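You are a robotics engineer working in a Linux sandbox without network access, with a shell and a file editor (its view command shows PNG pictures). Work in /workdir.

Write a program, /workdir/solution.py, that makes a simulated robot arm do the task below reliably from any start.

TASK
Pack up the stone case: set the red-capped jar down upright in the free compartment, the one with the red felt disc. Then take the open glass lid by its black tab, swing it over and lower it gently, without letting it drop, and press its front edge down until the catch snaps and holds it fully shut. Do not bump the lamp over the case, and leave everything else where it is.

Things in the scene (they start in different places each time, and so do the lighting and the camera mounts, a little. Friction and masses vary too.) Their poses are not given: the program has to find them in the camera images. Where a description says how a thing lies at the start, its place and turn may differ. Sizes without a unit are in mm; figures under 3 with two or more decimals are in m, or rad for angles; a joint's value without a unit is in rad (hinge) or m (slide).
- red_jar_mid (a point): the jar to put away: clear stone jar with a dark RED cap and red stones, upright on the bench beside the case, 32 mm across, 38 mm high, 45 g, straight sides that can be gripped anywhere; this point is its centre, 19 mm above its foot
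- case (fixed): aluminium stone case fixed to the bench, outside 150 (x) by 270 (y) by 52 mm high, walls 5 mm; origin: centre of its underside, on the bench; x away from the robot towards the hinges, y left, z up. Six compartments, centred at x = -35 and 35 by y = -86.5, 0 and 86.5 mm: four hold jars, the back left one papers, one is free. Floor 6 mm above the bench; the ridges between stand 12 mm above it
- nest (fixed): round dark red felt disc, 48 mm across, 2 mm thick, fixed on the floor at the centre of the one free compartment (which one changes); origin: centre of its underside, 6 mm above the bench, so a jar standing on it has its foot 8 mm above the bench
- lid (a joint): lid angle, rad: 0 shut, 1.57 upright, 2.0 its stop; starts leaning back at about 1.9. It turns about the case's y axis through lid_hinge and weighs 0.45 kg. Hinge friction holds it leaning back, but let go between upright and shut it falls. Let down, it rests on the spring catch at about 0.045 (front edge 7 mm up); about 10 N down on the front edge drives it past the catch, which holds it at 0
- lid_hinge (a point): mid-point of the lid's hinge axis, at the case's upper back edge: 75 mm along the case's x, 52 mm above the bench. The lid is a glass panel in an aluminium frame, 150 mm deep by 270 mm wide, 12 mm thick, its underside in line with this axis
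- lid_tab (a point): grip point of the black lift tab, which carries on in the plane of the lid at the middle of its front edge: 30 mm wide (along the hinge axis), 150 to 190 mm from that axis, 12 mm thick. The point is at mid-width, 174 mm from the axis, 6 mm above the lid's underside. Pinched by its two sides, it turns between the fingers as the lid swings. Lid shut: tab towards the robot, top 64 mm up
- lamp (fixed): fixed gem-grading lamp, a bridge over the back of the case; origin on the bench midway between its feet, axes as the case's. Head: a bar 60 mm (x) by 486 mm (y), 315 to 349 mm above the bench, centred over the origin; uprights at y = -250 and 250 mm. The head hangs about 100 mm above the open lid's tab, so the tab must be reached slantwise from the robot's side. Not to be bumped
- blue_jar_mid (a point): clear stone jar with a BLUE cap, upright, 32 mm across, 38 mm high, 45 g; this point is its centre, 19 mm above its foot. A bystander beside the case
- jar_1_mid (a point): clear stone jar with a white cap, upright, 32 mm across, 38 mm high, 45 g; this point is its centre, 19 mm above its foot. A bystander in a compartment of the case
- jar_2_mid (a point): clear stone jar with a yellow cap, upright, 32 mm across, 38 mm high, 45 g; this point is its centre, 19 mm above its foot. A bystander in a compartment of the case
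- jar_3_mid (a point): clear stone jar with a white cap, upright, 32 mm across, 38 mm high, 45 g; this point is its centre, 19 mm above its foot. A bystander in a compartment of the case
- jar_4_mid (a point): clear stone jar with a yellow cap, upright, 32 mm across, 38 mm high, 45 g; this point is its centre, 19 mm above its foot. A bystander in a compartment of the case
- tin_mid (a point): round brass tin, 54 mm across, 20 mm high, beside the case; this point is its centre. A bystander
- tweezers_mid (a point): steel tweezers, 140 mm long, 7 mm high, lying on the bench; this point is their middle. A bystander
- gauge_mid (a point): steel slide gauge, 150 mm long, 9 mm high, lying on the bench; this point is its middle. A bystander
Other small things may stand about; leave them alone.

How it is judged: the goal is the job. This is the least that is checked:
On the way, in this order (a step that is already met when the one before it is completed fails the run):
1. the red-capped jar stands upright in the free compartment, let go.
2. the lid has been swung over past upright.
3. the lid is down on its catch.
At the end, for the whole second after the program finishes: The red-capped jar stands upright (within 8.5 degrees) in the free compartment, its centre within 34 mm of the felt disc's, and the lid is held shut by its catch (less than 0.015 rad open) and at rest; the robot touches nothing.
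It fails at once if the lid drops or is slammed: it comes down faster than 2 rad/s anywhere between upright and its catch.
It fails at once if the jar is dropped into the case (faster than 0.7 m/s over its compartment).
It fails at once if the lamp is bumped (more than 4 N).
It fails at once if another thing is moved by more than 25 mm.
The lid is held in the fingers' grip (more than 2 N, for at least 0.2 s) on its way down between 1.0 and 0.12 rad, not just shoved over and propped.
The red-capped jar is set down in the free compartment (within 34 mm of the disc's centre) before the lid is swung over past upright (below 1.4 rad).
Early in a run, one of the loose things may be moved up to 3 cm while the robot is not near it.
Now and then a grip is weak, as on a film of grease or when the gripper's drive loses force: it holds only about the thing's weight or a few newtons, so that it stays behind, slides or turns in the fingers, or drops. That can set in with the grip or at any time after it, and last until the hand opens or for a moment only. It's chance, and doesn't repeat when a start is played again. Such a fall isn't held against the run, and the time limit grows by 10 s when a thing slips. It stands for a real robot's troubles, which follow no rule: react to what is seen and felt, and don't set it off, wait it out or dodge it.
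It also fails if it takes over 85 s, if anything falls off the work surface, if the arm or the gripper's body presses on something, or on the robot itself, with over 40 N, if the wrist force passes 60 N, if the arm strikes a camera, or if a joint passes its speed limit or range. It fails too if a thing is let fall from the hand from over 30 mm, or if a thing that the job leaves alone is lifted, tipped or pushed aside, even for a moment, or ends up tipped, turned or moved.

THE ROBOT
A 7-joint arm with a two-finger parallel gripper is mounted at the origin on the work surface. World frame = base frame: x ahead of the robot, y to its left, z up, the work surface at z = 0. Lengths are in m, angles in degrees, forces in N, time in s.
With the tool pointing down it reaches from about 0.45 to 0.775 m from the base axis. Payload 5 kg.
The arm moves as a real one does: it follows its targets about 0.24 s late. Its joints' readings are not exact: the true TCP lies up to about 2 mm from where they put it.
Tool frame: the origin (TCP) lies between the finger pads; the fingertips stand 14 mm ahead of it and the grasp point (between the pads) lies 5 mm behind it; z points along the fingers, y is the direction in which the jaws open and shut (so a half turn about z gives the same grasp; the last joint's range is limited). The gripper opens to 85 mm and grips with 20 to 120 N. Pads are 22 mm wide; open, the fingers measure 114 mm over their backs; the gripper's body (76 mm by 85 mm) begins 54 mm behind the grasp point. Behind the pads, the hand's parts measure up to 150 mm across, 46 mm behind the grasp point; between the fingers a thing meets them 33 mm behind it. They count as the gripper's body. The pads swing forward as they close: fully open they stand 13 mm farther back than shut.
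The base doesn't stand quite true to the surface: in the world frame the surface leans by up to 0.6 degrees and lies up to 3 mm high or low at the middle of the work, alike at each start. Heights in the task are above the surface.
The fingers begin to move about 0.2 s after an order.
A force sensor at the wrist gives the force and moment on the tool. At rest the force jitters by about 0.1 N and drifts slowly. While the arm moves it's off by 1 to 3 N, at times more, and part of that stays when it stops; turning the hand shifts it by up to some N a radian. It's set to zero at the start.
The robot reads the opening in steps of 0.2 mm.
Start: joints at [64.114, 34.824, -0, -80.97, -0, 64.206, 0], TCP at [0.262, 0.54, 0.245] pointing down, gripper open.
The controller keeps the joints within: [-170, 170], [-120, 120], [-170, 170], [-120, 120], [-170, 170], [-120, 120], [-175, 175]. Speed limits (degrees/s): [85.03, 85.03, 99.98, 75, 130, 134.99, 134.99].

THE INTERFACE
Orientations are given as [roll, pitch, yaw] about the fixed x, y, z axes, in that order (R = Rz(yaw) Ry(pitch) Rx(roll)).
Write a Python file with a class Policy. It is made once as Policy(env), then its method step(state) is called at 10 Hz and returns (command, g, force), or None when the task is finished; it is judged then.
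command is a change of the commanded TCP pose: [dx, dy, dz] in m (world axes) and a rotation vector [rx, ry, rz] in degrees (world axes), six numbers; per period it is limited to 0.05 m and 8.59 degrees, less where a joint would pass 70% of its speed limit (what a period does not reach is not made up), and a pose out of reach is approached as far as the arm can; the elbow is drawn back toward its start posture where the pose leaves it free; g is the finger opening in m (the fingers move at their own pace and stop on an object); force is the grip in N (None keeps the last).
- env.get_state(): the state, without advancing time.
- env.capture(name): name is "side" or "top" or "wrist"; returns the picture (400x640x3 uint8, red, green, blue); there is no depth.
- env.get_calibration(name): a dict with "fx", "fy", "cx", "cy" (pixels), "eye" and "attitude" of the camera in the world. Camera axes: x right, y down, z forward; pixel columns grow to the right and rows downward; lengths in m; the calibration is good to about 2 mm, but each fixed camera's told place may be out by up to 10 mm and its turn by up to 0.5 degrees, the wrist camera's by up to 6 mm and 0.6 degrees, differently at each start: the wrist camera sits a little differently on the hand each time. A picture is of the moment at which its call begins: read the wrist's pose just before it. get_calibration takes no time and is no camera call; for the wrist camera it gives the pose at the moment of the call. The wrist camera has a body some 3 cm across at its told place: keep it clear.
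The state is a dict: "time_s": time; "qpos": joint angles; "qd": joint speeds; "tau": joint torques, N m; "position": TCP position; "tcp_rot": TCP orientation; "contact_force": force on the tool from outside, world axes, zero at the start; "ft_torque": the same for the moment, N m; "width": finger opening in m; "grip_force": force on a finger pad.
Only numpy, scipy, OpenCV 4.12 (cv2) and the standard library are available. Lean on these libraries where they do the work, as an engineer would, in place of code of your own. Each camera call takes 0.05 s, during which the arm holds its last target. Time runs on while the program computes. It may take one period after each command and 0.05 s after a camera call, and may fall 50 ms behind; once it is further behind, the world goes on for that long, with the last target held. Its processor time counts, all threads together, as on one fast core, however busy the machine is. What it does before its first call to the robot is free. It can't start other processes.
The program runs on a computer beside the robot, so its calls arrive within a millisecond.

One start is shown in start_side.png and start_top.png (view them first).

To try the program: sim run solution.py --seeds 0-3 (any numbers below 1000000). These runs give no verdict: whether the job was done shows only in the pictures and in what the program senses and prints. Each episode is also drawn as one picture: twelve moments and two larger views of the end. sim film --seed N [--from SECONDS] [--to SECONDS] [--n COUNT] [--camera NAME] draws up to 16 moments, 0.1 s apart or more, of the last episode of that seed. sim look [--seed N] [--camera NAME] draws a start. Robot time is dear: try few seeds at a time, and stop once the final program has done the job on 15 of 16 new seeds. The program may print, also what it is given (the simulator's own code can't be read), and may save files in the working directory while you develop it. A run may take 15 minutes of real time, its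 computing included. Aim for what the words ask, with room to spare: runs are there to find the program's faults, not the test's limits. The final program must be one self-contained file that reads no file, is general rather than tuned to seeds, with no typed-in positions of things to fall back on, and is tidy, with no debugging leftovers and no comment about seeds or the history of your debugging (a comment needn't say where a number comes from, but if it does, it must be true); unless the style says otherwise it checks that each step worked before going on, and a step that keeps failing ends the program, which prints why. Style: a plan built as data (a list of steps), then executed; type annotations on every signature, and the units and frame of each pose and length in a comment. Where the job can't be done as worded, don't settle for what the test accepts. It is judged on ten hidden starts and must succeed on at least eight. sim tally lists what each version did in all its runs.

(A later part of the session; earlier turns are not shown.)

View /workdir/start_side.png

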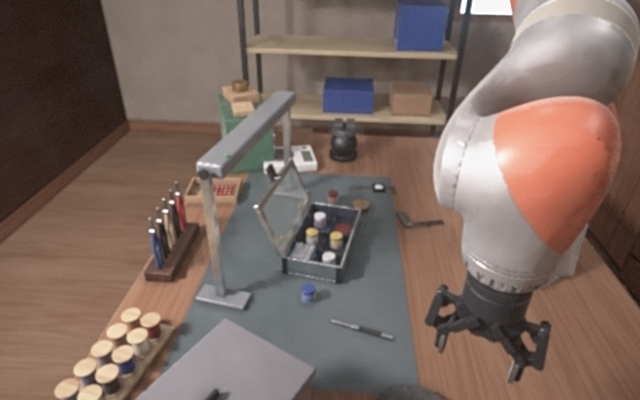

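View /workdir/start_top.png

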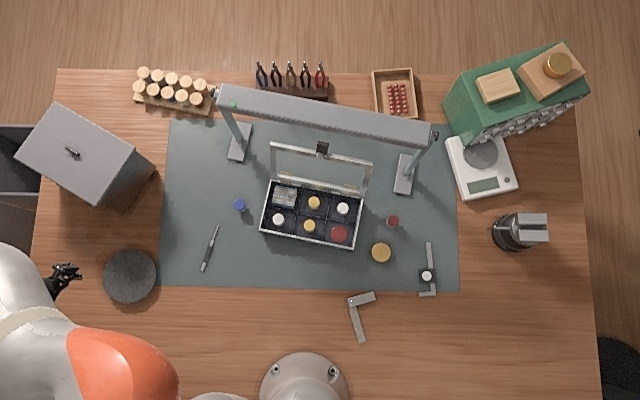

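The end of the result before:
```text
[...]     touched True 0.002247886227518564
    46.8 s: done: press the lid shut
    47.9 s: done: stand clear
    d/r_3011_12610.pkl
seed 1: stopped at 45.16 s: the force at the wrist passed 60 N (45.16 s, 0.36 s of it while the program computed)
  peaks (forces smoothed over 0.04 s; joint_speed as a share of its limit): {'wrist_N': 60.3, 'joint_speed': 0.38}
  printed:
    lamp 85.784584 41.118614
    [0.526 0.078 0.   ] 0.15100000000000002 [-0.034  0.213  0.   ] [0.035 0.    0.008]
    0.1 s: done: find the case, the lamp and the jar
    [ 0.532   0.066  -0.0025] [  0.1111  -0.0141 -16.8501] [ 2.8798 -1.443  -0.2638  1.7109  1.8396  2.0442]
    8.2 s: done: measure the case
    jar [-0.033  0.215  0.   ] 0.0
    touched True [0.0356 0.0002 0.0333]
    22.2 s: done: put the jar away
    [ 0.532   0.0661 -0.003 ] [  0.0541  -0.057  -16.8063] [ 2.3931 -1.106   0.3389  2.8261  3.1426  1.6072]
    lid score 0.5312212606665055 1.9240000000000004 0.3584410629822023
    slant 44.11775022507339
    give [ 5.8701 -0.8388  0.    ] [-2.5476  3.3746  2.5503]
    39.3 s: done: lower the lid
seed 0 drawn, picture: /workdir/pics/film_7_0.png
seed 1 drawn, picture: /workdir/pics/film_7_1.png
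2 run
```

```bash
cd /workdir; cat > tr.py <<'E'
import pickle,sys,numpy as np,cv2
from scipy.spatial.transform import Rotation as Ro
np.set_printoptions(precision=1,suppress=True,linewidth=200,floatmode='fixed')
sh,log,(p,R,m,felt,jar)=pickle.load(open(sys.argv[1],'rb'))
t0,t1=map(float,sys.argv[2:4]);k=int(sys.argv[4]) if len(sys.argv)>4 else 1
for st,tg,o,g in log[::k]:
    if t0<=st['time_s']<=t1:
        q=(st['position']-p)@R;T=Ro.from_euler('xyz',st['tcp_rot'],degrees=True).as_matrix();gp=(st['position']-.003*T[:,2]-p)@R-[.075,0,.052]
        a=np.arctan2(gp[2],-gp[0])-.0343;F=st['contact_force']@R
        print('%.2f'%st['time_s'],q*1e3,'tz %.1f'%(((tg-p)@R)[2]*1e3),'F',F,'a %.3f r %.1f Fr %.1f Ft %.1f'%(a,np.hypot(gp[0],gp[2])*1e3,F@[-np.cos(a),0,np.sin(a)],F@[np.sin(a),0,np.cos(a)]),'w %.1f g %.1f'%(st['width']*1e3,st['grip_force']),st['qpos'].round().astype(int))
E
cat > ms.py <<'E'
import pickle,sys,numpy as np,cv2
sh=pickle.load(open(sys.argv[1],'rb'))[0];t0,t1=map(float,sys.argv[2:4]);k=int(sys.argv[4]) if len(sys.argv)>4 else 1
ims=[]
for n,im,c,st in [s for s in sh if t0<=s[3]['time_s']<=t1][::k]:
    im=im[...,::-1].copy();cv2.putText(im,'%.1f'%st['time_s'],(5,20),0,.7,(0,255,0),2);ims.append(im)
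while len(ims)%3: ims.append(ims[0]*0)
cv2.imwrite('m.png',np.vstack([np.hstack(ims[i:i+3]) for i in range(0,len(ims),3)]))
E
python3 tr.py d/r_3011_12610.pkl 41 47;python3 tr.py d/r_3011_12610.pkl 28 38 2; python3 tr.py d/r_3011_12610.pkl 13 21 2; python3 ms.py d/r_3011_12610.pkl 8.5 50
```

View /workdir/m.png

```text
41.09 [-73.1  -0.1  92.1] tz 90.0 F [ 1.5 -1.1  0.3] a 0.249 r 154.2 Fr -1.4 Ft 0.6 w 0.0 g 0.0 [   9   36   -1 -110    1   35   23]
41.19 [-73.1  -0.1  91.0] tz 90.0 F [ 1.6 -1.1  0.1] a 0.242 r 153.9 Fr -1.6 Ft 0.4 w 0.0 g 0.0 [   9   36   -1 -110    1   34   23]
41.29 [-73.0  -0.1  90.4] tz 89.6 F [ 1.7 -1.0  0.1] a 0.239 r 153.7 Fr -1.7 Ft 0.5 w 0.0 g 0.0 [   9   36   -1 -110    1   34   23]
41.39 [-73.0  -0.1  90.2] tz 89.2 F [ 1.9 -0.9  0.1] a 0.237 r 153.7 Fr -1.8 Ft 0.5 w 0.0 g 0.0 [   9   36   -1 -110    1   34   23]
41.49 [-73.0  -0.1  90.0] tz 88.8 F [ 1.7 -0.9 -0.1] a 0.236 r 153.6 Fr -1.7 Ft 0.3 w 0.0 g 0.0 [   9   36   -1 -110    1   34   23]
41.59 [-73.0  -0.1  89.6] tz 88.4 F [ 1.6 -1.1  0.0] a 0.234 r 153.5 Fr -1.5 Ft 0.4 w 0.0 g 0.0 [   8   36   -1 -110    1   34   23]
41.69 [-73.0  -0.1  89.3] tz 88.0 F [ 1.6 -1.1 -0.0] a 0.232 r 153.4 Fr -1.6 Ft 0.3 w 0.0 g 0.0 [   8   36   -1 -110    1   34   23]
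41.79 [-73.0  -0.1  88.9] tz 87.6 F [ 1.3 -0.9  0.1] a 0.229 r 153.3 Fr -1.3 Ft 0.4 w 0.0 g 0.0 [   8   36   -1 -110    1   34   23]
41.89 [-73.1  -0.1  88.5] tz 87.2 F [ 1.4 -1.0  0.2] a 0.227 r 153.2 Fr -1.3 Ft 0.5 w 0.0 g 0.0 [   8   36   -1 -110    1   34   23]
41.99 [-73.0  -0.1  88.2] tz 86.8 F [ 1.1 -1.0  3.2] a 0.224 r 153.1 Fr -0.4 Ft 3.3 w 0.0 g 1.6 [   8   36   -1 -110    1   34   23]
42.09 [-73.0  -0.0  87.9] tz 86.4 F [-0.6 -1.5 10.1] a 0.222 r 153.1 Fr 2.8 Ft 9.7 w 0.0 g 4.9 [   8   36   -1 -110    1   34   23]
42.19 [-73.1  -0.0  87.5] tz 86.0 F [-1.6 -1.7 13.9] a 0.220 r 153.0 Fr 4.6 Ft 13.2 w 0.0 g 6.9 [   8   36   -1 -110    1   34   23]
42.29 [-73.1  -0.0  87.1] tz 85.6 F [-1.8 -1.7 12.5] a 0.218 r 152.9 Fr 4.4 Ft 11.8 w 0.0 g 6.1 [   8   36   -1 -110    1   34   24]
42.39 [-73.2  -0.0  86.7] tz 85.2 F [-2.2 -1.5 11.2] a 0.215 r 152.9 Fr 4.6 Ft 10.5 w 0.0 g 5.5 [   8   36   -1 -110    1   34   24]
42.49 [-73.2  -0.1  86.3] tz 84.8 F [-2.2 -1.7  9.8] a 0.212 r 152.8 Fr 4.3 Ft 9.1 w 0.0 g 4.7 [   8   36   -1 -110    1   34   24]
42.59 [-73.2  -0.1  85.8] tz 84.4 F [-2.1 -1.7  8.7] a 0.209 r 152.7 Fr 3.8 Ft 8.1 w 0.0 g 4.2 [   8   36   -1 -110    1   34   24]
42.69 [-73.3  -0.1  85.4] tz 84.0 F [-1.9 -1.3  7.2] a 0.207 r 152.7 Fr 3.3 Ft 6.7 w 0.0 g 3.4 [   8   36   -1 -110    1   34   24]
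42.79 [-73.3  -0.1  85.0] tz 83.6 F [-2.0 -1.4  6.4] a 0.204 r 152.6 Fr 3.3 Ft 5.8 w 0.0 g 3.1 [   8   36   -1 -110    1   34   24]
42.89 [-73.3  -0.1  84.6] tz 83.2 F [-2.2 -0.9  4.7] a 0.201 r 152.5 Fr 3.1 Ft 4.1 w 0.0 g 2.2 [   8   36   -1 -110    1   34   24]
42.99 [-73.3  -0.1  84.1] tz 82.8 F [-1.6 -0.6  3.6] a 0.198 r 152.4 Fr 2.3 Ft 3.2 w 0.0 g 1.7 [   8   37   -1 -110    1   34   24]
43.09 [-73.3  -0.1  83.7] tz 82.4 F [-0.5 -1.0  2.9] a 0.196 r 152.3 Fr 1.0 Ft 2.7 w -0.0 g 1.3 [   8   37   -1 -110    1   34   24]
43.19 [-73.2  -0.1  83.3] tz 82.0 F [ 0.4 -0.9  2.1] a 0.193 r 152.1 Fr 0.1 Ft 2.1 w -0.0 g 0.9 [   8   37   -1 -110    1   33   24]
43.29 [-73.1  -0.1  82.9] tz 81.6 F [ 1.1 -1.4  0.8] a 0.191 r 152.0 Fr -0.9 Ft 1.0 w 0.0 g 0.2 [   8   37   -1 -110    1   33   24]
43.39 [-73.1  -0.1  82.5] tz 81.2 F [ 1.6 -0.8 -0.1] a 0.189 r 151.8 Fr -1.6 Ft 0.2 w 0.0 g 0.0 [   8   37   -1 -110    1   33   24]
43.49 [-73.1  -0.1  82.1] tz 80.8 F [ 1.6 -0.9  0.2] a 0.186 r 151.7 Fr -1.5 Ft 0.5 w 0.0 g 0.0 [   8   37   -1 -110    1   33   24]
43.59 [-73.1  -0.1  81.7] tz 80.4 F [ 1.5 -0.9 -0.1] a 0.183 r 151.6 Fr -1.5 Ft 0.2 w 0.0 g 0.0 [   8   37   -1 -110    1   33   24]
43.69 [-73.1  -0.1  81.3] tz 80.0 F [ 1.6 -1.0  0.3] a 0.181 r 151.6 Fr -1.6 Ft 0.6 w 0.0 g 0.0 [   8   37   -1 -110    1   33   24]
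43.79 [-73.1  -0.1  80.9] tz 79.6 F [ 1.4 -1.0  0.4] a 0.178 r 151.5 Fr -1.3 Ft 0.6 w 0.0 g 0.0 [   8   37   -1 -110    1   33   24]
43.89 [-73.0  -0.1  80.7] tz 79.2 F [-2.0 -2.1 16.0] a 0.177 r 151.4 Fr 4.8 Ft 15.4 w 0.0 g 7.9 [   8   37   -1 -110    1   33   24]
43.99 [-73.0  -0.0  80.5] tz 79.2 F [-5.0 -3.7 31.4] a 0.175 r 151.3 Fr 10.4 Ft 30.0 w 0.0 g 15.6 [   8   37   -1 -110    1   33   24]
44.09 [-73.0  -0.0  80.4] tz 79.2 F [-8.0 -4.6 44.2] a 0.174 r 151.3 Fr 15.6 Ft 42.2 w 0.0 g 22.0 [   8   37   -1 -110    1   33   24]
44.19 [-73.0  -0.0  80.3] tz 79.2 F [-10.0  -5.4  54.0] a 0.174 r 151.2 Fr 19.2 Ft 51.4 w 0.0 g 27.0 [   8   37   -1 -110    1   33   24]
44.29 [-73.0   0.0  80.2] tz 81.1 F [-11.1  -5.8  57.8] a 0.173 r 151.2 Fr 20.9 Ft 55.0 w 0.0 g 28.8 [   8   37   -1 -110    1   33   24]
44.39 [-73.0  -0.0  80.2] tz 85.2 F [-11.1  -5.8  56.3] a 0.174 r 151.2 Fr 20.7 Ft 53.5 w 0.0 g 28.2 [   8   37    0 -110    1   33   24]
44.49 [-73.0  -0.0  80.5] tz 89.3 F [-5.0 -3.6 25.7] a 0.176 r 151.4 Fr 9.5 Ft 24.4 w 0.0 g 12.9 [   8   37    0 -110    1   33   24]
44.59 [-73.1  -0.1  81.8] tz 91.2 F [ 2.4 -1.2  0.1] a 0.184 r 151.7 Fr -2.3 Ft 0.5 w 0.0 g 0.0 [   8   37    0 -110    1   33   24]
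44.69 [-73.1  -0.1  84.6] tz 91.2 F [ 1.8 -1.2 -0.1] a 0.202 r 152.3 Fr -1.8 Ft 0.2 w 0.0 g 0.0 [   8   36    0 -110    1   34   24]
44.79 [-73.0  -0.0  87.5] tz 91.2 F [ 1.7 -1.2 -0.4] a 0.220 r 153.0 Fr -1.8 Ft 0.0 w 0.0 g 0.0 [   8   36    0 -110    1   34   24]
44.89 [-73.0  -0.0  89.4] tz 91.2 F [ 2.0 -0.9  0.3] a 0.232 r 153.4 Fr -1.9 Ft 0.7 w 0.0 g 0.0 [   8   36    0 -110    1   34   24]
44.99 [-73.0  -0.0  90.3] tz 91.2 F [ 1.9 -1.0 -0.2] a 0.238 r 153.7 Fr -1.9 Ft 0.3 w 0.0 g 0.0 [   8   36    0 -110    1   34   24]
45.09 [-73.0  -0.0  90.8] tz 90.4 F [ 1.6 -1.3 -0.1] a 0.241 r 153.8 Fr -1.6 Ft 0.3 w 0.0 g 0.0 [   8   36    0 -110    1   34   24]
45.19 [-73.0  -0.1  91.0] tz 89.6 F [ 1.7 -1.3 -0.2] a 0.242 r 153.9 Fr -1.7 Ft 0.2 w 0.0 g 0.0 [   8   36    0 -110    1   34   24]
45.29 [-73.0  -0.0  90.9] tz 88.8 F [ 1.3 -1.0 -0.2] a 0.241 r 153.8 Fr -1.4 Ft 0.1 w 0.0 g 0.0 [   8   36    0 -110    1   34   24]
45.39 [-73.0  -0.1  90.4] tz 88.0 F [ 1.6 -1.2 -0.2] a 0.238 r 153.7 Fr -1.6 Ft 0.1 w 0.0 g 0.0 [   8   36    0 -110    1   34   24]
45.49 [-73.0  -0.1  89.8] tz 87.2 F [ 1.6 -1.6 -0.1] a 0.234 r 153.5 Fr -1.6 Ft 0.3 w 0.0 g 0.0 [   8   36    0 -110    1   34   24]
45.59 [-73.0  -0.1  89.0] tz 86.4 F [ 1.6 -1.2 -0.1] a 0.230 r 153.4 Fr -1.6 Ft 0.3 w 0.0 g 0.0 [   8   36    0 -110    1   34   24]
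45.69 [-73.0  -0.1  88.3] tz 85.6 F [ 1.2 -1.3 -0.0] a 0.225 r 153.2 Fr -1.2 Ft 0.2 w 0.0 g 0.0 [   8   36    0 -110    1   34   24]
45.79 [-73.0  -0.1  87.5] tz 84.8 F [ 1.4 -1.2  0.3] a 0.220 r 153.0 Fr -1.3 Ft 0.6 w 0.0 g 0.0 [   8   36    0 -110    1   34   24]
45.89 [-73.1  -0.1  86.7] tz 84.0 F [ 1.6 -1.3 -0.1] a 0.215 r 152.8 Fr -1.6 Ft 0.2 w 0.0 g 0.0 [   8   36    0 -110    1   34   24]
45.99 [-73.0  -0.1  85.9] tz 83.2 F [ 1.6 -1.1 -0.0] a 0.210 r 152.6 Fr -1.5 Ft 0.3 w 0.0 g 0.0 [   8   36    0 -110    1   34   24]
46.09 [-73.1  -0.1  85.1] tz 82.4 F [ 1.4 -1.3 -0.0] a 0.205 r 152.4 Fr -1.4 Ft 0.3 w 0.0 g 0.0 [   8   36    0 -110    1   34   24]
46.19 [-73.1  -0.1  84.3] tz 81.6 F [ 1.5 -1.3  0.0] a 0.200 r 152.2 Fr -1.5 Ft 0.3 w 0.0 g 0.0 [   8   37    0 -110    1   34   24]
46.29 [-73.1  -0.1  83.5] tz 80.8 F [ 1.8 -1.1 -0.2] a 0.195 r 152.0 Fr -1.8 Ft 0.2 w 0.0 g 0.0 [   8   37    0 -110    1   33   24]
46.39 [-73.1  -0.1  82.7] tz 80.0 F [ 1.3 -0.8  0.0] a 0.189 r 151.8 Fr -1.3 Ft 0.3 w 0.0 g 0.0 [   8   37    0 -110    1   33   24]
46.49 [-73.1  -0.1  81.9] tz 79.2 F [ 1.4 -0.4 -0.4] a 0.184 r 151.7 Fr -1.5 Ft -0.1 w 0.0 g 0.0 [   8   37    0 -110    1   33   24]
46.59 [-73.1  -0.1  81.1] tz 78.4 F [ 1.8 -1.3  0.4] a 0.179 r 151.5 Fr -1.7 Ft 0.8 w 0.0 g 0.0 [   8   37    0 -110    1   33   24]
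46.69 [-73.0  -0.1  80.5] tz 80.5 F [-4.5 -3.2 29.9] a 0.176 r 151.4 Fr 9.7 Ft 28.7 w 0.0 g 14.9 [   8   37    0 -110    1   33   24]
46.79 [-73.0  -0.0  80.2] tz 85.2 F [-9.8 -5.2 53.8] a 0.174 r 151.3 Fr 19.0 Ft 51.3 w 0.0 g 26.9 [   8   37    0 -110    1   33   24]
46.89 [-73.0  -0.0  80.4] tz 96.3 F [-6.8 -4.1 35.1] a 0.175 r 151.3 Fr 12.9 Ft 33.4 w 0.0 g 17.6 [   8   37    0 -110    0   33   24]
46.99 [-73.1  -0.1  81.8] tz 109.5 F [ 1.5 -0.8 -1.4] a 0.184 r 151.7 Fr -1.7 Ft -1.1 w 0.0 g 0.0 [   8   37    0 -110    0   33   24]
28.04 [143.8   0.0 211.7] tz 211.7 F [ 1.0 -1.1  1.3] a 1.928 r 175.1 Fr 1.5 Ft 0.5 w 55.9 g 0.0 [  32   37  -33 -106  -26    1   54]
28.24 [143.9  -0.0 211.7] tz 211.7 F [ 0.9 -1.1  1.1] a 1.928 r 175.1 Fr 1.4 Ft 0.5 w 55.9 g 0.0 [  32   37  -33 -106  -25    1   53]
28.44 [143.9  -0.0 211.7] tz 211.7 F [ 0.9 -1.1  1.2] a 1.928 r 175.1 Fr 1.4 Ft 0.5 w 55.9 g 0.0 [  32   37  -33 -106  -24    1   52]
28.64 [143.9  -0.0 211.7] tz 211.7 F [ 0.9 -1.1  1.1] a 1.928 r 175.1 Fr 1.4 Ft 0.5 w 55.9 g 0.0 [  32   37  -33 -106  -23    1   51]
28.84 [143.9  -0.0 211.7] tz 211.7 F [ 1.0 -1.0  1.1] a 1.928 r 175.1 Fr 1.4 Ft 0.5 w 55.9 g 0.0 [  32   37  -33 -106  -22    1   50]
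29.04 [143.9  -0.0 211.7] tz 211.7 F [ 1.0 -1.0  1.1] a 1.928 r 175.1 Fr 1.4 Ft 0.6 w 42.8 g 0.0 [  32   37  -33 -106  -21    1   49]
29.24 [144.1  -2.2 211.8] tz 211.8 F [  3.3 -21.6   8.2] a 1.929 r 175.3 Fr 8.8 Ft 0.2 w 29.5 g 27.3 [  32   37  -33 -106  -20    1   49]
29.49 [144.1  -2.3 211.8] tz 212.6 F [  4.9 -20.8   6.4] a 1.929 r 175.3 Fr 7.8 Ft 2.4 w 29.5 g 27.0 [  32   37  -33 -106  -19    1   48]
29.69 [143.3  -2.4 212.2] tz 213.4 F [  4.9 -17.0   3.0] a 1.924 r 175.3 Fr 4.5 Ft 3.6 w 29.5 g 26.7 [  32   37  -33 -106  -19    1   47]
29.89 [141.7  -2.5 212.8] tz 214.2 F [  5.2 -11.4  -0.1] a 1.914 r 175.3 Fr 1.6 Ft 4.9 w 29.5 g 26.4 [  32   36  -32 -107  -18    1   46]
30.09 [139.7  -2.6 213.6] tz 215.2 F [ 5.0 -8.5 -0.7] a 1.902 r 175.3 Fr 1.0 Ft 5.0 w 29.5 g 26.4 [  31   36  -32 -107  -18    2   45]
30.29 [137.2  -2.6 214.5] tz 216.4 F [ 5.0 -5.8 -1.2] a 1.887 r 175.3 Fr 0.4 Ft 5.1 w 29.5 g 26.5 [  31   35  -31 -107  -17    3   44]
30.49 [134.1  -2.6 215.6] tz 217.8 F [ 4.9 -4.4 -1.4] a 1.868 r 175.4 Fr 0.1 Ft 5.1 w 29.5 g 26.6 [  31   35  -31 -107  -17    3   44]
30.69 [130.2  -2.6 216.9] tz 219.3 F [ 4.3 -3.9 -0.9] a 1.845 r 175.4 Fr 0.3 Ft 4.4 w 29.5 g 26.8 [  30   34  -30 -107  -16    4   43]
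30.94 [124.4  -2.5 218.6] tz 220.9 F [ 4.8 -4.0 -0.1] a 1.810 r 175.4 Fr 1.0 Ft 4.7 w 29.5 g 27.0 [  29   33  -29 -107  -16    6   42]
31.14 [119.2  -2.5 219.9] tz 222.4 F [ 4.8 -3.2 -0.1] a 1.780 r 175.4 Fr 0.9 Ft 4.7 w 29.5 g 27.2 [  29   32  -28 -107  -16    7   41]
31.34 [112.4  -2.4 221.4] tz 223.7 F [ 5.1 -3.0  0.4] a 1.741 r 175.4 Fr 1.2 Ft 5.0 w 29.5 g 27.4 [  28   31  -27 -108  -16    8   41]
31.54 [104.2  -2.4 222.9] tz 224.6 F [ 5.7 -2.1  1.6] a 1.693 r 175.4 Fr 2.3 Ft 5.5 w 29.5 g 27.7 [  27   30  -25 -108  -15   10   40]
31.74 [ 94.7  -2.3 224.1] tz 224.9 F [ 5.2 -0.8  2.3] a 1.639 r 175.5 Fr 2.7 Ft 5.0 w 29.5 g 28.1 [  26   29  -24 -108  -15   12   39]
31.94 [ 84.0  -2.2 224.8] tz 224.3 F [ 5.4 -1.7  2.6] a 1.578 r 175.5 Fr 2.7 Ft 5.4 w 29.5 g 28.6 [  25   28  -22 -109  -14   15   38]
32.14 [ 72.1  -2.2 224.9] tz 222.7 F [ 4.3 -0.5  5.6] a 1.511 r 175.5 Fr 5.3 Ft 4.6 w 29.5 g 29.2 [  24   26  -20 -109  -13   17   37]
32.34 [ 59.2  -2.1 224.0] tz 219.8 F [ 5.3 -0.5  5.7] a 1.438 r 175.5 Fr 4.9 Ft 6.0 w 29.5 g 29.9 [  23   25  -19 -109  -13   19   36]
32.59 [ 43.8  -2.0 221.8] tz 215.6 F [3.8 0.0 8.1] a 1.350 r 175.5 Fr 7.1 Ft 5.5 w 29.5 g 30.7 [  22   24  -17 -110  -11   22   34]
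32.79 [ 30.7  -1.9 218.7] tz 210.1 F [ 2.5  0.9 12.3] a 1.274 r 175.5 Fr 11.0 Ft 6.0 w 29.5 g 31.8 [  21   24  -15 -110  -10   24   33]
32.99 [ 16.3  -1.8 214.1] tz 203.2 F [ 1.2  2.1 11.4] a 1.188 r 175.5 Fr 10.1 Ft 5.4 w 29.5 g 32.5 [  20   23  -13 -111   -9   26   32]
33.19 [  1.6  -1.7 208.1] tz 194.9 F [ 1.5  5.0 11.9] a 1.098 r 175.5 Fr 9.9 Ft 6.7 w 29.5 g 33.0 [  19   23  -12 -111   -8   28   31]
33.39 [-12.9  -1.6 200.7] tz 185.5 F [-2.0  5.3 11.6] a 1.007 r 175.6 Fr 10.8 Ft 4.5 w 29.5 g 33.4 [  18   23  -10 -112   -6   30   30]
33.59 [-26.6  -1.5 192.0] tz 175.0 F [-0.6  5.3  9.9] a 0.915 r 175.8 Fr 8.2 Ft 5.6 w 29.5 g 33.6 [  17   23   -9 -112   -5   31   29]
33.79 [-39.5  -1.4 182.2] tz 164.0 F [-0.4  5.0 10.1] a 0.823 r 176.0 Fr 7.7 Ft 6.6 w 29.5 g 33.7 [  16   24   -8 -112   -3   33   28]
34.04 [-53.3  -1.2 169.4] tz 152.6 F [-1.5  5.6  8.7] a 0.717 r 176.3 Fr 6.9 Ft 5.6 w 29.5 g 33.6 [  14   25   -6 -112   -2   34   27]
34.24 [-62.1  -1.1 159.8] tz 141.2 F [-4.1  5.4  7.9] a 0.644 r 176.5 Fr 8.0 Ft 3.9 w 29.5 g 33.7 [  13   26   -5 -112   -1   35   26]
34.44 [-70.6  -1.0 148.9] tz 130.2 F [-6.6  5.8  8.2] a 0.566 r 176.8 Fr 10.0 Ft 3.4 w 29.5 g 33.7 [  12   27   -4 -112    0   36   25]
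34.64 [-78.1  -0.9 137.7] tz 119.7 F [-6.9  6.0  7.5] a 0.491 r 177.1 Fr 9.6 Ft 3.4 w 29.5 g 33.5 [  12   29   -4 -112    1   37   24]
34.84 [-84.3  -0.8 126.9] tz 110.0 F [-6.1  5.7  6.2] a 0.421 r 177.4 Fr 8.1 Ft 3.1 w 29.5 g 33.3 [  11   30   -3 -112    2   37   23]
35.04 [-89.2  -0.7 116.7] tz 101.1 F [-4.0  4.2  3.8] a 0.357 r 177.6 Fr 5.0 Ft 2.2 w 29.5 g 33.1 [  11   31   -2 -112    2   36   23]
35.24 [-93.1  -0.6 107.3] tz 93.3 F [-4.8  3.2  5.0] a 0.299 r 177.9 Fr 6.1 Ft 3.4 w 29.5 g 33.1 [  11   32   -2 -113    2   35   23]
35.44 [-96.0  -0.5  98.8] tz 86.6 F [-4.6  3.5  3.6] a 0.249 r 178.1 Fr 5.4 Ft 2.4 w 29.5 g 33.0 [  11   33   -2 -113    2   34   23]
35.69 [-98.4  -0.4  90.5] tz 80.9 F [-3.5  4.4  3.0] a 0.201 r 178.3 Fr 4.0 Ft 2.2 w 29.5 g 33.0 [  11   34   -2 -114    2   32   24]
35.89 [-99.8  -0.4  84.7] tz 76.2 F [-4.2  3.5  3.3] a 0.167 r 178.4 Fr 4.7 Ft 2.6 w 29.5 g 32.9 [  11   35   -2 -114    2   32   24]
36.09 [-100.9   -0.3   79.5] tz 72.4 F [-3.7  3.5  2.7] a 0.138 r 178.5 Fr 4.0 Ft 2.1 w 29.5 g 32.9 [  11   35   -2 -114    2   31   24]
36.29 [-101.7   -0.3   75.1] tz 69.4 F [-3.6  2.2  2.3] a 0.113 r 178.6 Fr 3.8 Ft 1.9 w 29.5 g 32.9 [  11   36   -2 -114    2   30   24]
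36.49 [-102.2   -0.3   71.6] tz 66.9 F [-3.4  1.9  2.2] a 0.092 r 178.7 Fr 3.6 Ft 1.8 w 29.5 g 32.9 [  11   36   -2 -114    2   30   24]
36.69 [-102.6   -0.3   68.7] tz 64.9 F [-3.2  2.4  1.7] a 0.076 r 178.7 Fr 3.4 Ft 1.5 w 29.5 g 32.9 [  11   36   -2 -114    2   29   24]
36.89 [-102.9   -0.3   66.3] tz 63.0 F [-3.2  2.2  2.2] a 0.063 r 178.8 Fr 3.4 Ft 1.9 w 29.5 g 32.9 [  11   37   -1 -114    2   29   24]
37.14 [-103.2   -0.3   64.0] tz 63.0 F [-2.6  1.6  1.9] a 0.049 r 178.8 Fr 2.7 Ft 1.8 w 29.5 g 32.9 [  11   37   -1 -114    2   29   24]
37.34 [-103.3   -0.2   63.2] tz 63.0 F [-2.8  2.1  2.2] a 0.045 r 178.9 Fr 2.9 Ft 2.1 w 29.5 g 32.9 [  10   37   -1 -114    2   28   24]
37.54 [-103.3   -0.2   63.1] tz 63.0 F [-2.6  1.9  1.9] a 0.044 r 178.9 Fr 2.7 Ft 1.8 w 29.5 g 32.9 [  10   37   -1 -114    2   28   24]
37.74 [-103.1   -0.4   63.0] tz 63.0 F [ 1.6 -1.3  0.3] a 0.044 r 178.6 Fr -1.6 Ft 0.4 w 55.7 g 0.0 [  10   37   -1 -114    2   28   24]
37.94 [-103.1   -0.4   63.1] tz 75.3 F [ 1.7 -1.3  0.3] a 0.045 r 178.7 Fr -1.7 Ft 0.4 w 55.9 g 0.0 [  10   37   -1 -114    2   28   24]
13.14 [ -5.8 226.9  27.9] tz 27.3 F [ 1.8 -1.3  0.2] a -0.290 r 83.5 Fr -1.8 Ft -0.3 w 55.9 g 0.0 [ 23  58   1 -74   0  47  41]
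13.34 [ -5.8 226.9  27.4] tz 27.3 F [ 1.6 -1.1  0.2] a -0.295 r 83.6 Fr -1.6 Ft -0.3 w 55.9 g 0.0 [ 23  58   1 -74   0  47  40]
13.54 [ -5.7 227.0  27.5] tz 27.3 F [ 1.9 -0.7  4.6] a -0.295 r 83.5 Fr -3.2 Ft 3.8 w 31.0 g 39.4 [ 23  58   0 -74   0  47  40]
13.79 [ -5.7 227.0  27.6] tz 40.0 F [ 1.7 -1.0  1.0] a -0.294 r 83.5 Fr -1.9 Ft 0.4 w 31.0 g 39.4 [ 23  58   0 -74   0  47  40]
13.99 [ -5.8 226.9  32.5] tz 66.1 F [ 0.6 -1.2 -0.3] a -0.235 r 82.5 Fr -0.5 Ft -0.4 w 31.0 g 39.6 [ 23  58   0 -74   0  48  40]
14.19 [ -5.7 226.9  50.3] tz 87.8 F [ 1.2 -1.1 -1.2] a -0.018 r 80.7 Fr -1.2 Ft -1.2 w 31.0 g 39.6 [ 23  56   0 -74   0  49  40]
14.39 [ -5.5 227.0  73.1] tz 91.3 F [ 2.0 -1.5  0.0] a 0.256 r 84.0 Fr -2.0 Ft 0.6 w 31.0 g 39.6 [ 23  54   0 -75   0  51  40]
14.64 [ -5.7 226.0  88.1] tz 91.3 F [ 1.7 -0.7 -0.6] a 0.417 r 89.6 Fr -1.8 Ft 0.1 w 31.0 g 39.6 [ 23  53   0 -75   0  52  40]
14.84 [ -6.6 216.6  90.6] tz 91.3 F [ 0.9  0.1 -1.3] a 0.438 r 91.6 Fr -1.4 Ft -0.8 w 31.0 g 39.6 [ 23  52   0 -76   0  52  40]
15.04 [ -8.4 193.4  91.1] tz 91.2 F [ 0.6 -0.8 -0.6] a 0.433 r 93.5 Fr -0.8 Ft -0.3 w 31.0 g 39.6 [ 21  50   0 -80   0  50  38]
15.24 [-11.3 157.9  91.2] tz 91.2 F [ 2.1  0.8 -1.5] a 0.420 r 96.1 Fr -2.5 Ft -0.5 w 31.0 g 39.6 [ 19  48   0 -85   0  47  36]
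15.44 [-15.0 114.1  91.2] tz 91.1 F [ 2.7 -0.6  0.2] a 0.404 r 99.4 Fr -2.4 Ft 1.3 w 31.0 g 39.6 [ 15  45   0 -90   0  44  32]
15.64 [-19.3  66.2  91.1] tz 91.0 F [ 3.6 -1.8 -0.6] a 0.386 r 103.2 Fr -3.6 Ft 0.8 w 31.0 g 39.6 [ 11  42   0 -96   0  42  28]
15.84 [-23.7  18.6  91.1] tz 91.0 F [ 2.3 -0.0 -0.8] a 0.368 r 107.3 Fr -2.4 Ft 0.0 w 31.0 g 39.6 [   7   40    1 -100    0   39   24]
16.04 [-28.0 -24.1  91.0] tz 91.0 F [ 2.9 -2.1  0.0] a 0.353 r 111.3 Fr -2.7 Ft 1.0 w 31.0 g 39.6 [   3   39    1 -104    0   37   20]
16.24 [-31.6 -57.7  91.0] tz 91.0 F [ 2.6 -2.1 -1.1] a 0.341 r 114.6 Fr -2.8 Ft -0.2 w 31.0 g 39.6 [  -1   37    1 -106    0   36   16]
16.44 [-33.9 -77.9  91.0] tz 91.0 F [ 0.8 -2.9 -0.7] a 0.333 r 116.7 Fr -0.9 Ft -0.4 w 31.0 g 39.6 [  -3   37    1 -108    0   36   14]
16.64 [-34.8 -84.7  90.9] tz 91.0 F [ 1.5 -0.9 -0.6] a 0.331 r 117.5 Fr -1.6 Ft -0.0 w 31.0 g 39.6 [  -4   37    1 -108    0   35   13]
16.84 [-35.0 -86.2  90.9] tz 91.0 F [ 1.7 -0.8 -0.8] a 0.330 r 117.7 Fr -1.9 Ft -0.2 w 31.0 g 39.6 [  -4   36    1 -108    0   35   13]
17.09 [-35.0 -86.6  90.9] tz 83.0 F [ 1.7 -1.0 -0.3] a 0.330 r 117.7 Fr -1.7 Ft 0.3 w 31.0 g 39.6 [  -4   36    1 -108    0   35   13]
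17.29 [-35.0 -86.6  87.6] tz 65.5 F [ 1.3 -1.1 -0.1] a 0.304 r 116.5 Fr -1.2 Ft 0.3 w 31.0 g 39.6 [  -4   37    1 -108    0   35   13]
17.49 [-34.9 -86.6  76.0] tz 47.9 F [ 1.8 -0.7 -1.1] a 0.206 r 113.2 Fr -1.9 Ft -0.7 w 31.0 g 39.6 [  -4   38    1 -108    0   33   13]
17.69 [-34.9 -86.5  59.5] tz 40.0 F [ 0.4 -1.1 -0.7] a 0.061 r 110.4 Fr -0.5 Ft -0.7 w 31.0 g 39.6 [  -4   40    1 -108    0   32   13]
17.89 [-35.1 -86.6  46.3] tz 40.0 F [ 1.6  0.1 -1.1] a -0.058 r 110.1 Fr -1.6 Ft -1.2 w 31.0 g 39.6 [  -4   42    0 -108    0   30   13]
18.09 [-35.1 -86.5  41.3] tz 40.0 F [ 1.4 -1.2 -0.3] a -0.104 r 110.4 Fr -1.4 Ft -0.5 w 31.0 g 39.6 [  -4   42    0 -108    0   30   13]
18.29 [-35.1 -86.5  40.2] tz 39.4 F [ 1.8 -1.0 -0.5] a -0.114 r 110.5 Fr -1.7 Ft -0.7 w 31.0 g 39.6 [  -4   43    0 -108    0   29   13]
18.54 [-35.1 -86.6  39.8] tz 38.2 F [ 1.6 -1.2 -0.2] a -0.118 r 110.5 Fr -1.5 Ft -0.4 w 31.0 g 39.6 [  -4   43    0 -108    0   29   13]
18.74 [-35.1 -86.5  38.9] tz 37.0 F [ 1.6 -1.2 -0.2] a -0.126 r 110.6 Fr -1.5 Ft -0.4 w 31.0 g 39.6 [  -4   43    0 -108    0   29   13]
18.94 [-35.1 -86.5  37.7] tz 35.8 F [ 1.8 -1.0 -0.4] a -0.136 r 110.7 Fr -1.7 Ft -0.7 w 31.0 g 39.6 [  -4   43    0 -108    0   29   13]
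19.14 [-35.1 -86.6  36.6] tz 34.6 F [ 1.6 -1.3 -0.5] a -0.147 r 110.8 Fr -1.5 Ft -0.7 w 31.0 g 39.6 [  -4   43    0 -108    0   29   13]
19.34 [-35.1 -86.6  35.4] tz 33.4 F [ 1.6 -1.2 -1.0] a -0.158 r 111.0 Fr -1.4 Ft -1.3 w 31.0 g 39.6 [  -4   43    0 -108    0   29   13]
19.54 [-35.1 -86.6  34.2] tz 34.2 F [ 0.3 -1.6  6.3] a -0.168 r 111.1 Fr -1.4 Ft 6.2 w 31.0 g 40.2 [  -4   43    0 -108    0   29   13]
19.74 [-34.9 -86.5  34.0] tz 34.2 F [-1.7 -1.8 21.6] a -0.170 r 110.9 Fr -1.9 Ft 21.5 w 31.0 g 41.9 [  -4   43    0 -108    0   29   13]
19.94 [-35.1 -86.6  34.0] tz 34.2 F [ 1.6 -0.9  0.1] a -0.169 r 111.1 Fr -1.6 Ft -0.1 w 43.3 g 0.0 [  -4   43    0 -108    0   29   13]
20.14 [-35.1 -86.6  34.1] tz 36.7 F [ 1.6 -1.0  0.2] a -0.169 r 111.1 Fr -1.6 Ft -0.1 w 44.0 g 0.0 [  -4   43    0 -108    0   29   13]
20.34 [-35.1 -86.6  35.1] tz 54.1 F [ 1.8 -1.1 -0.5] a -0.160 r 111.0 Fr -1.7 Ft -0.8 w 44.0 g 0.0 [  -4   43    0 -108    0   29   13]
20.54 [-35.1 -86.5  44.1] tz 80.3 F [ 1.5 -1.0 -0.4] a -0.079 r 110.2 Fr -1.5 Ft -0.5 w 44.0 g 0.0 [  -4   42    0 -108    0   30   13]
20.74 [-34.9 -86.4  63.9] tz 106.4 F [ 0.3 -1.6 -2.0] a 0.101 r 110.9 Fr -0.5 Ft -2.0 w 44.0 g 0.0 [  -4   40    0 -108    0   32   13]
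20.94 [-34.6 -86.3  89.0] tz 123.8 F [ 0.9 -2.7 -0.2] a 0.315 r 116.7 Fr -0.9 Ft 0.1 w 44.0 g 0.0 [  -4   37    0 -108    0   35   13]
```

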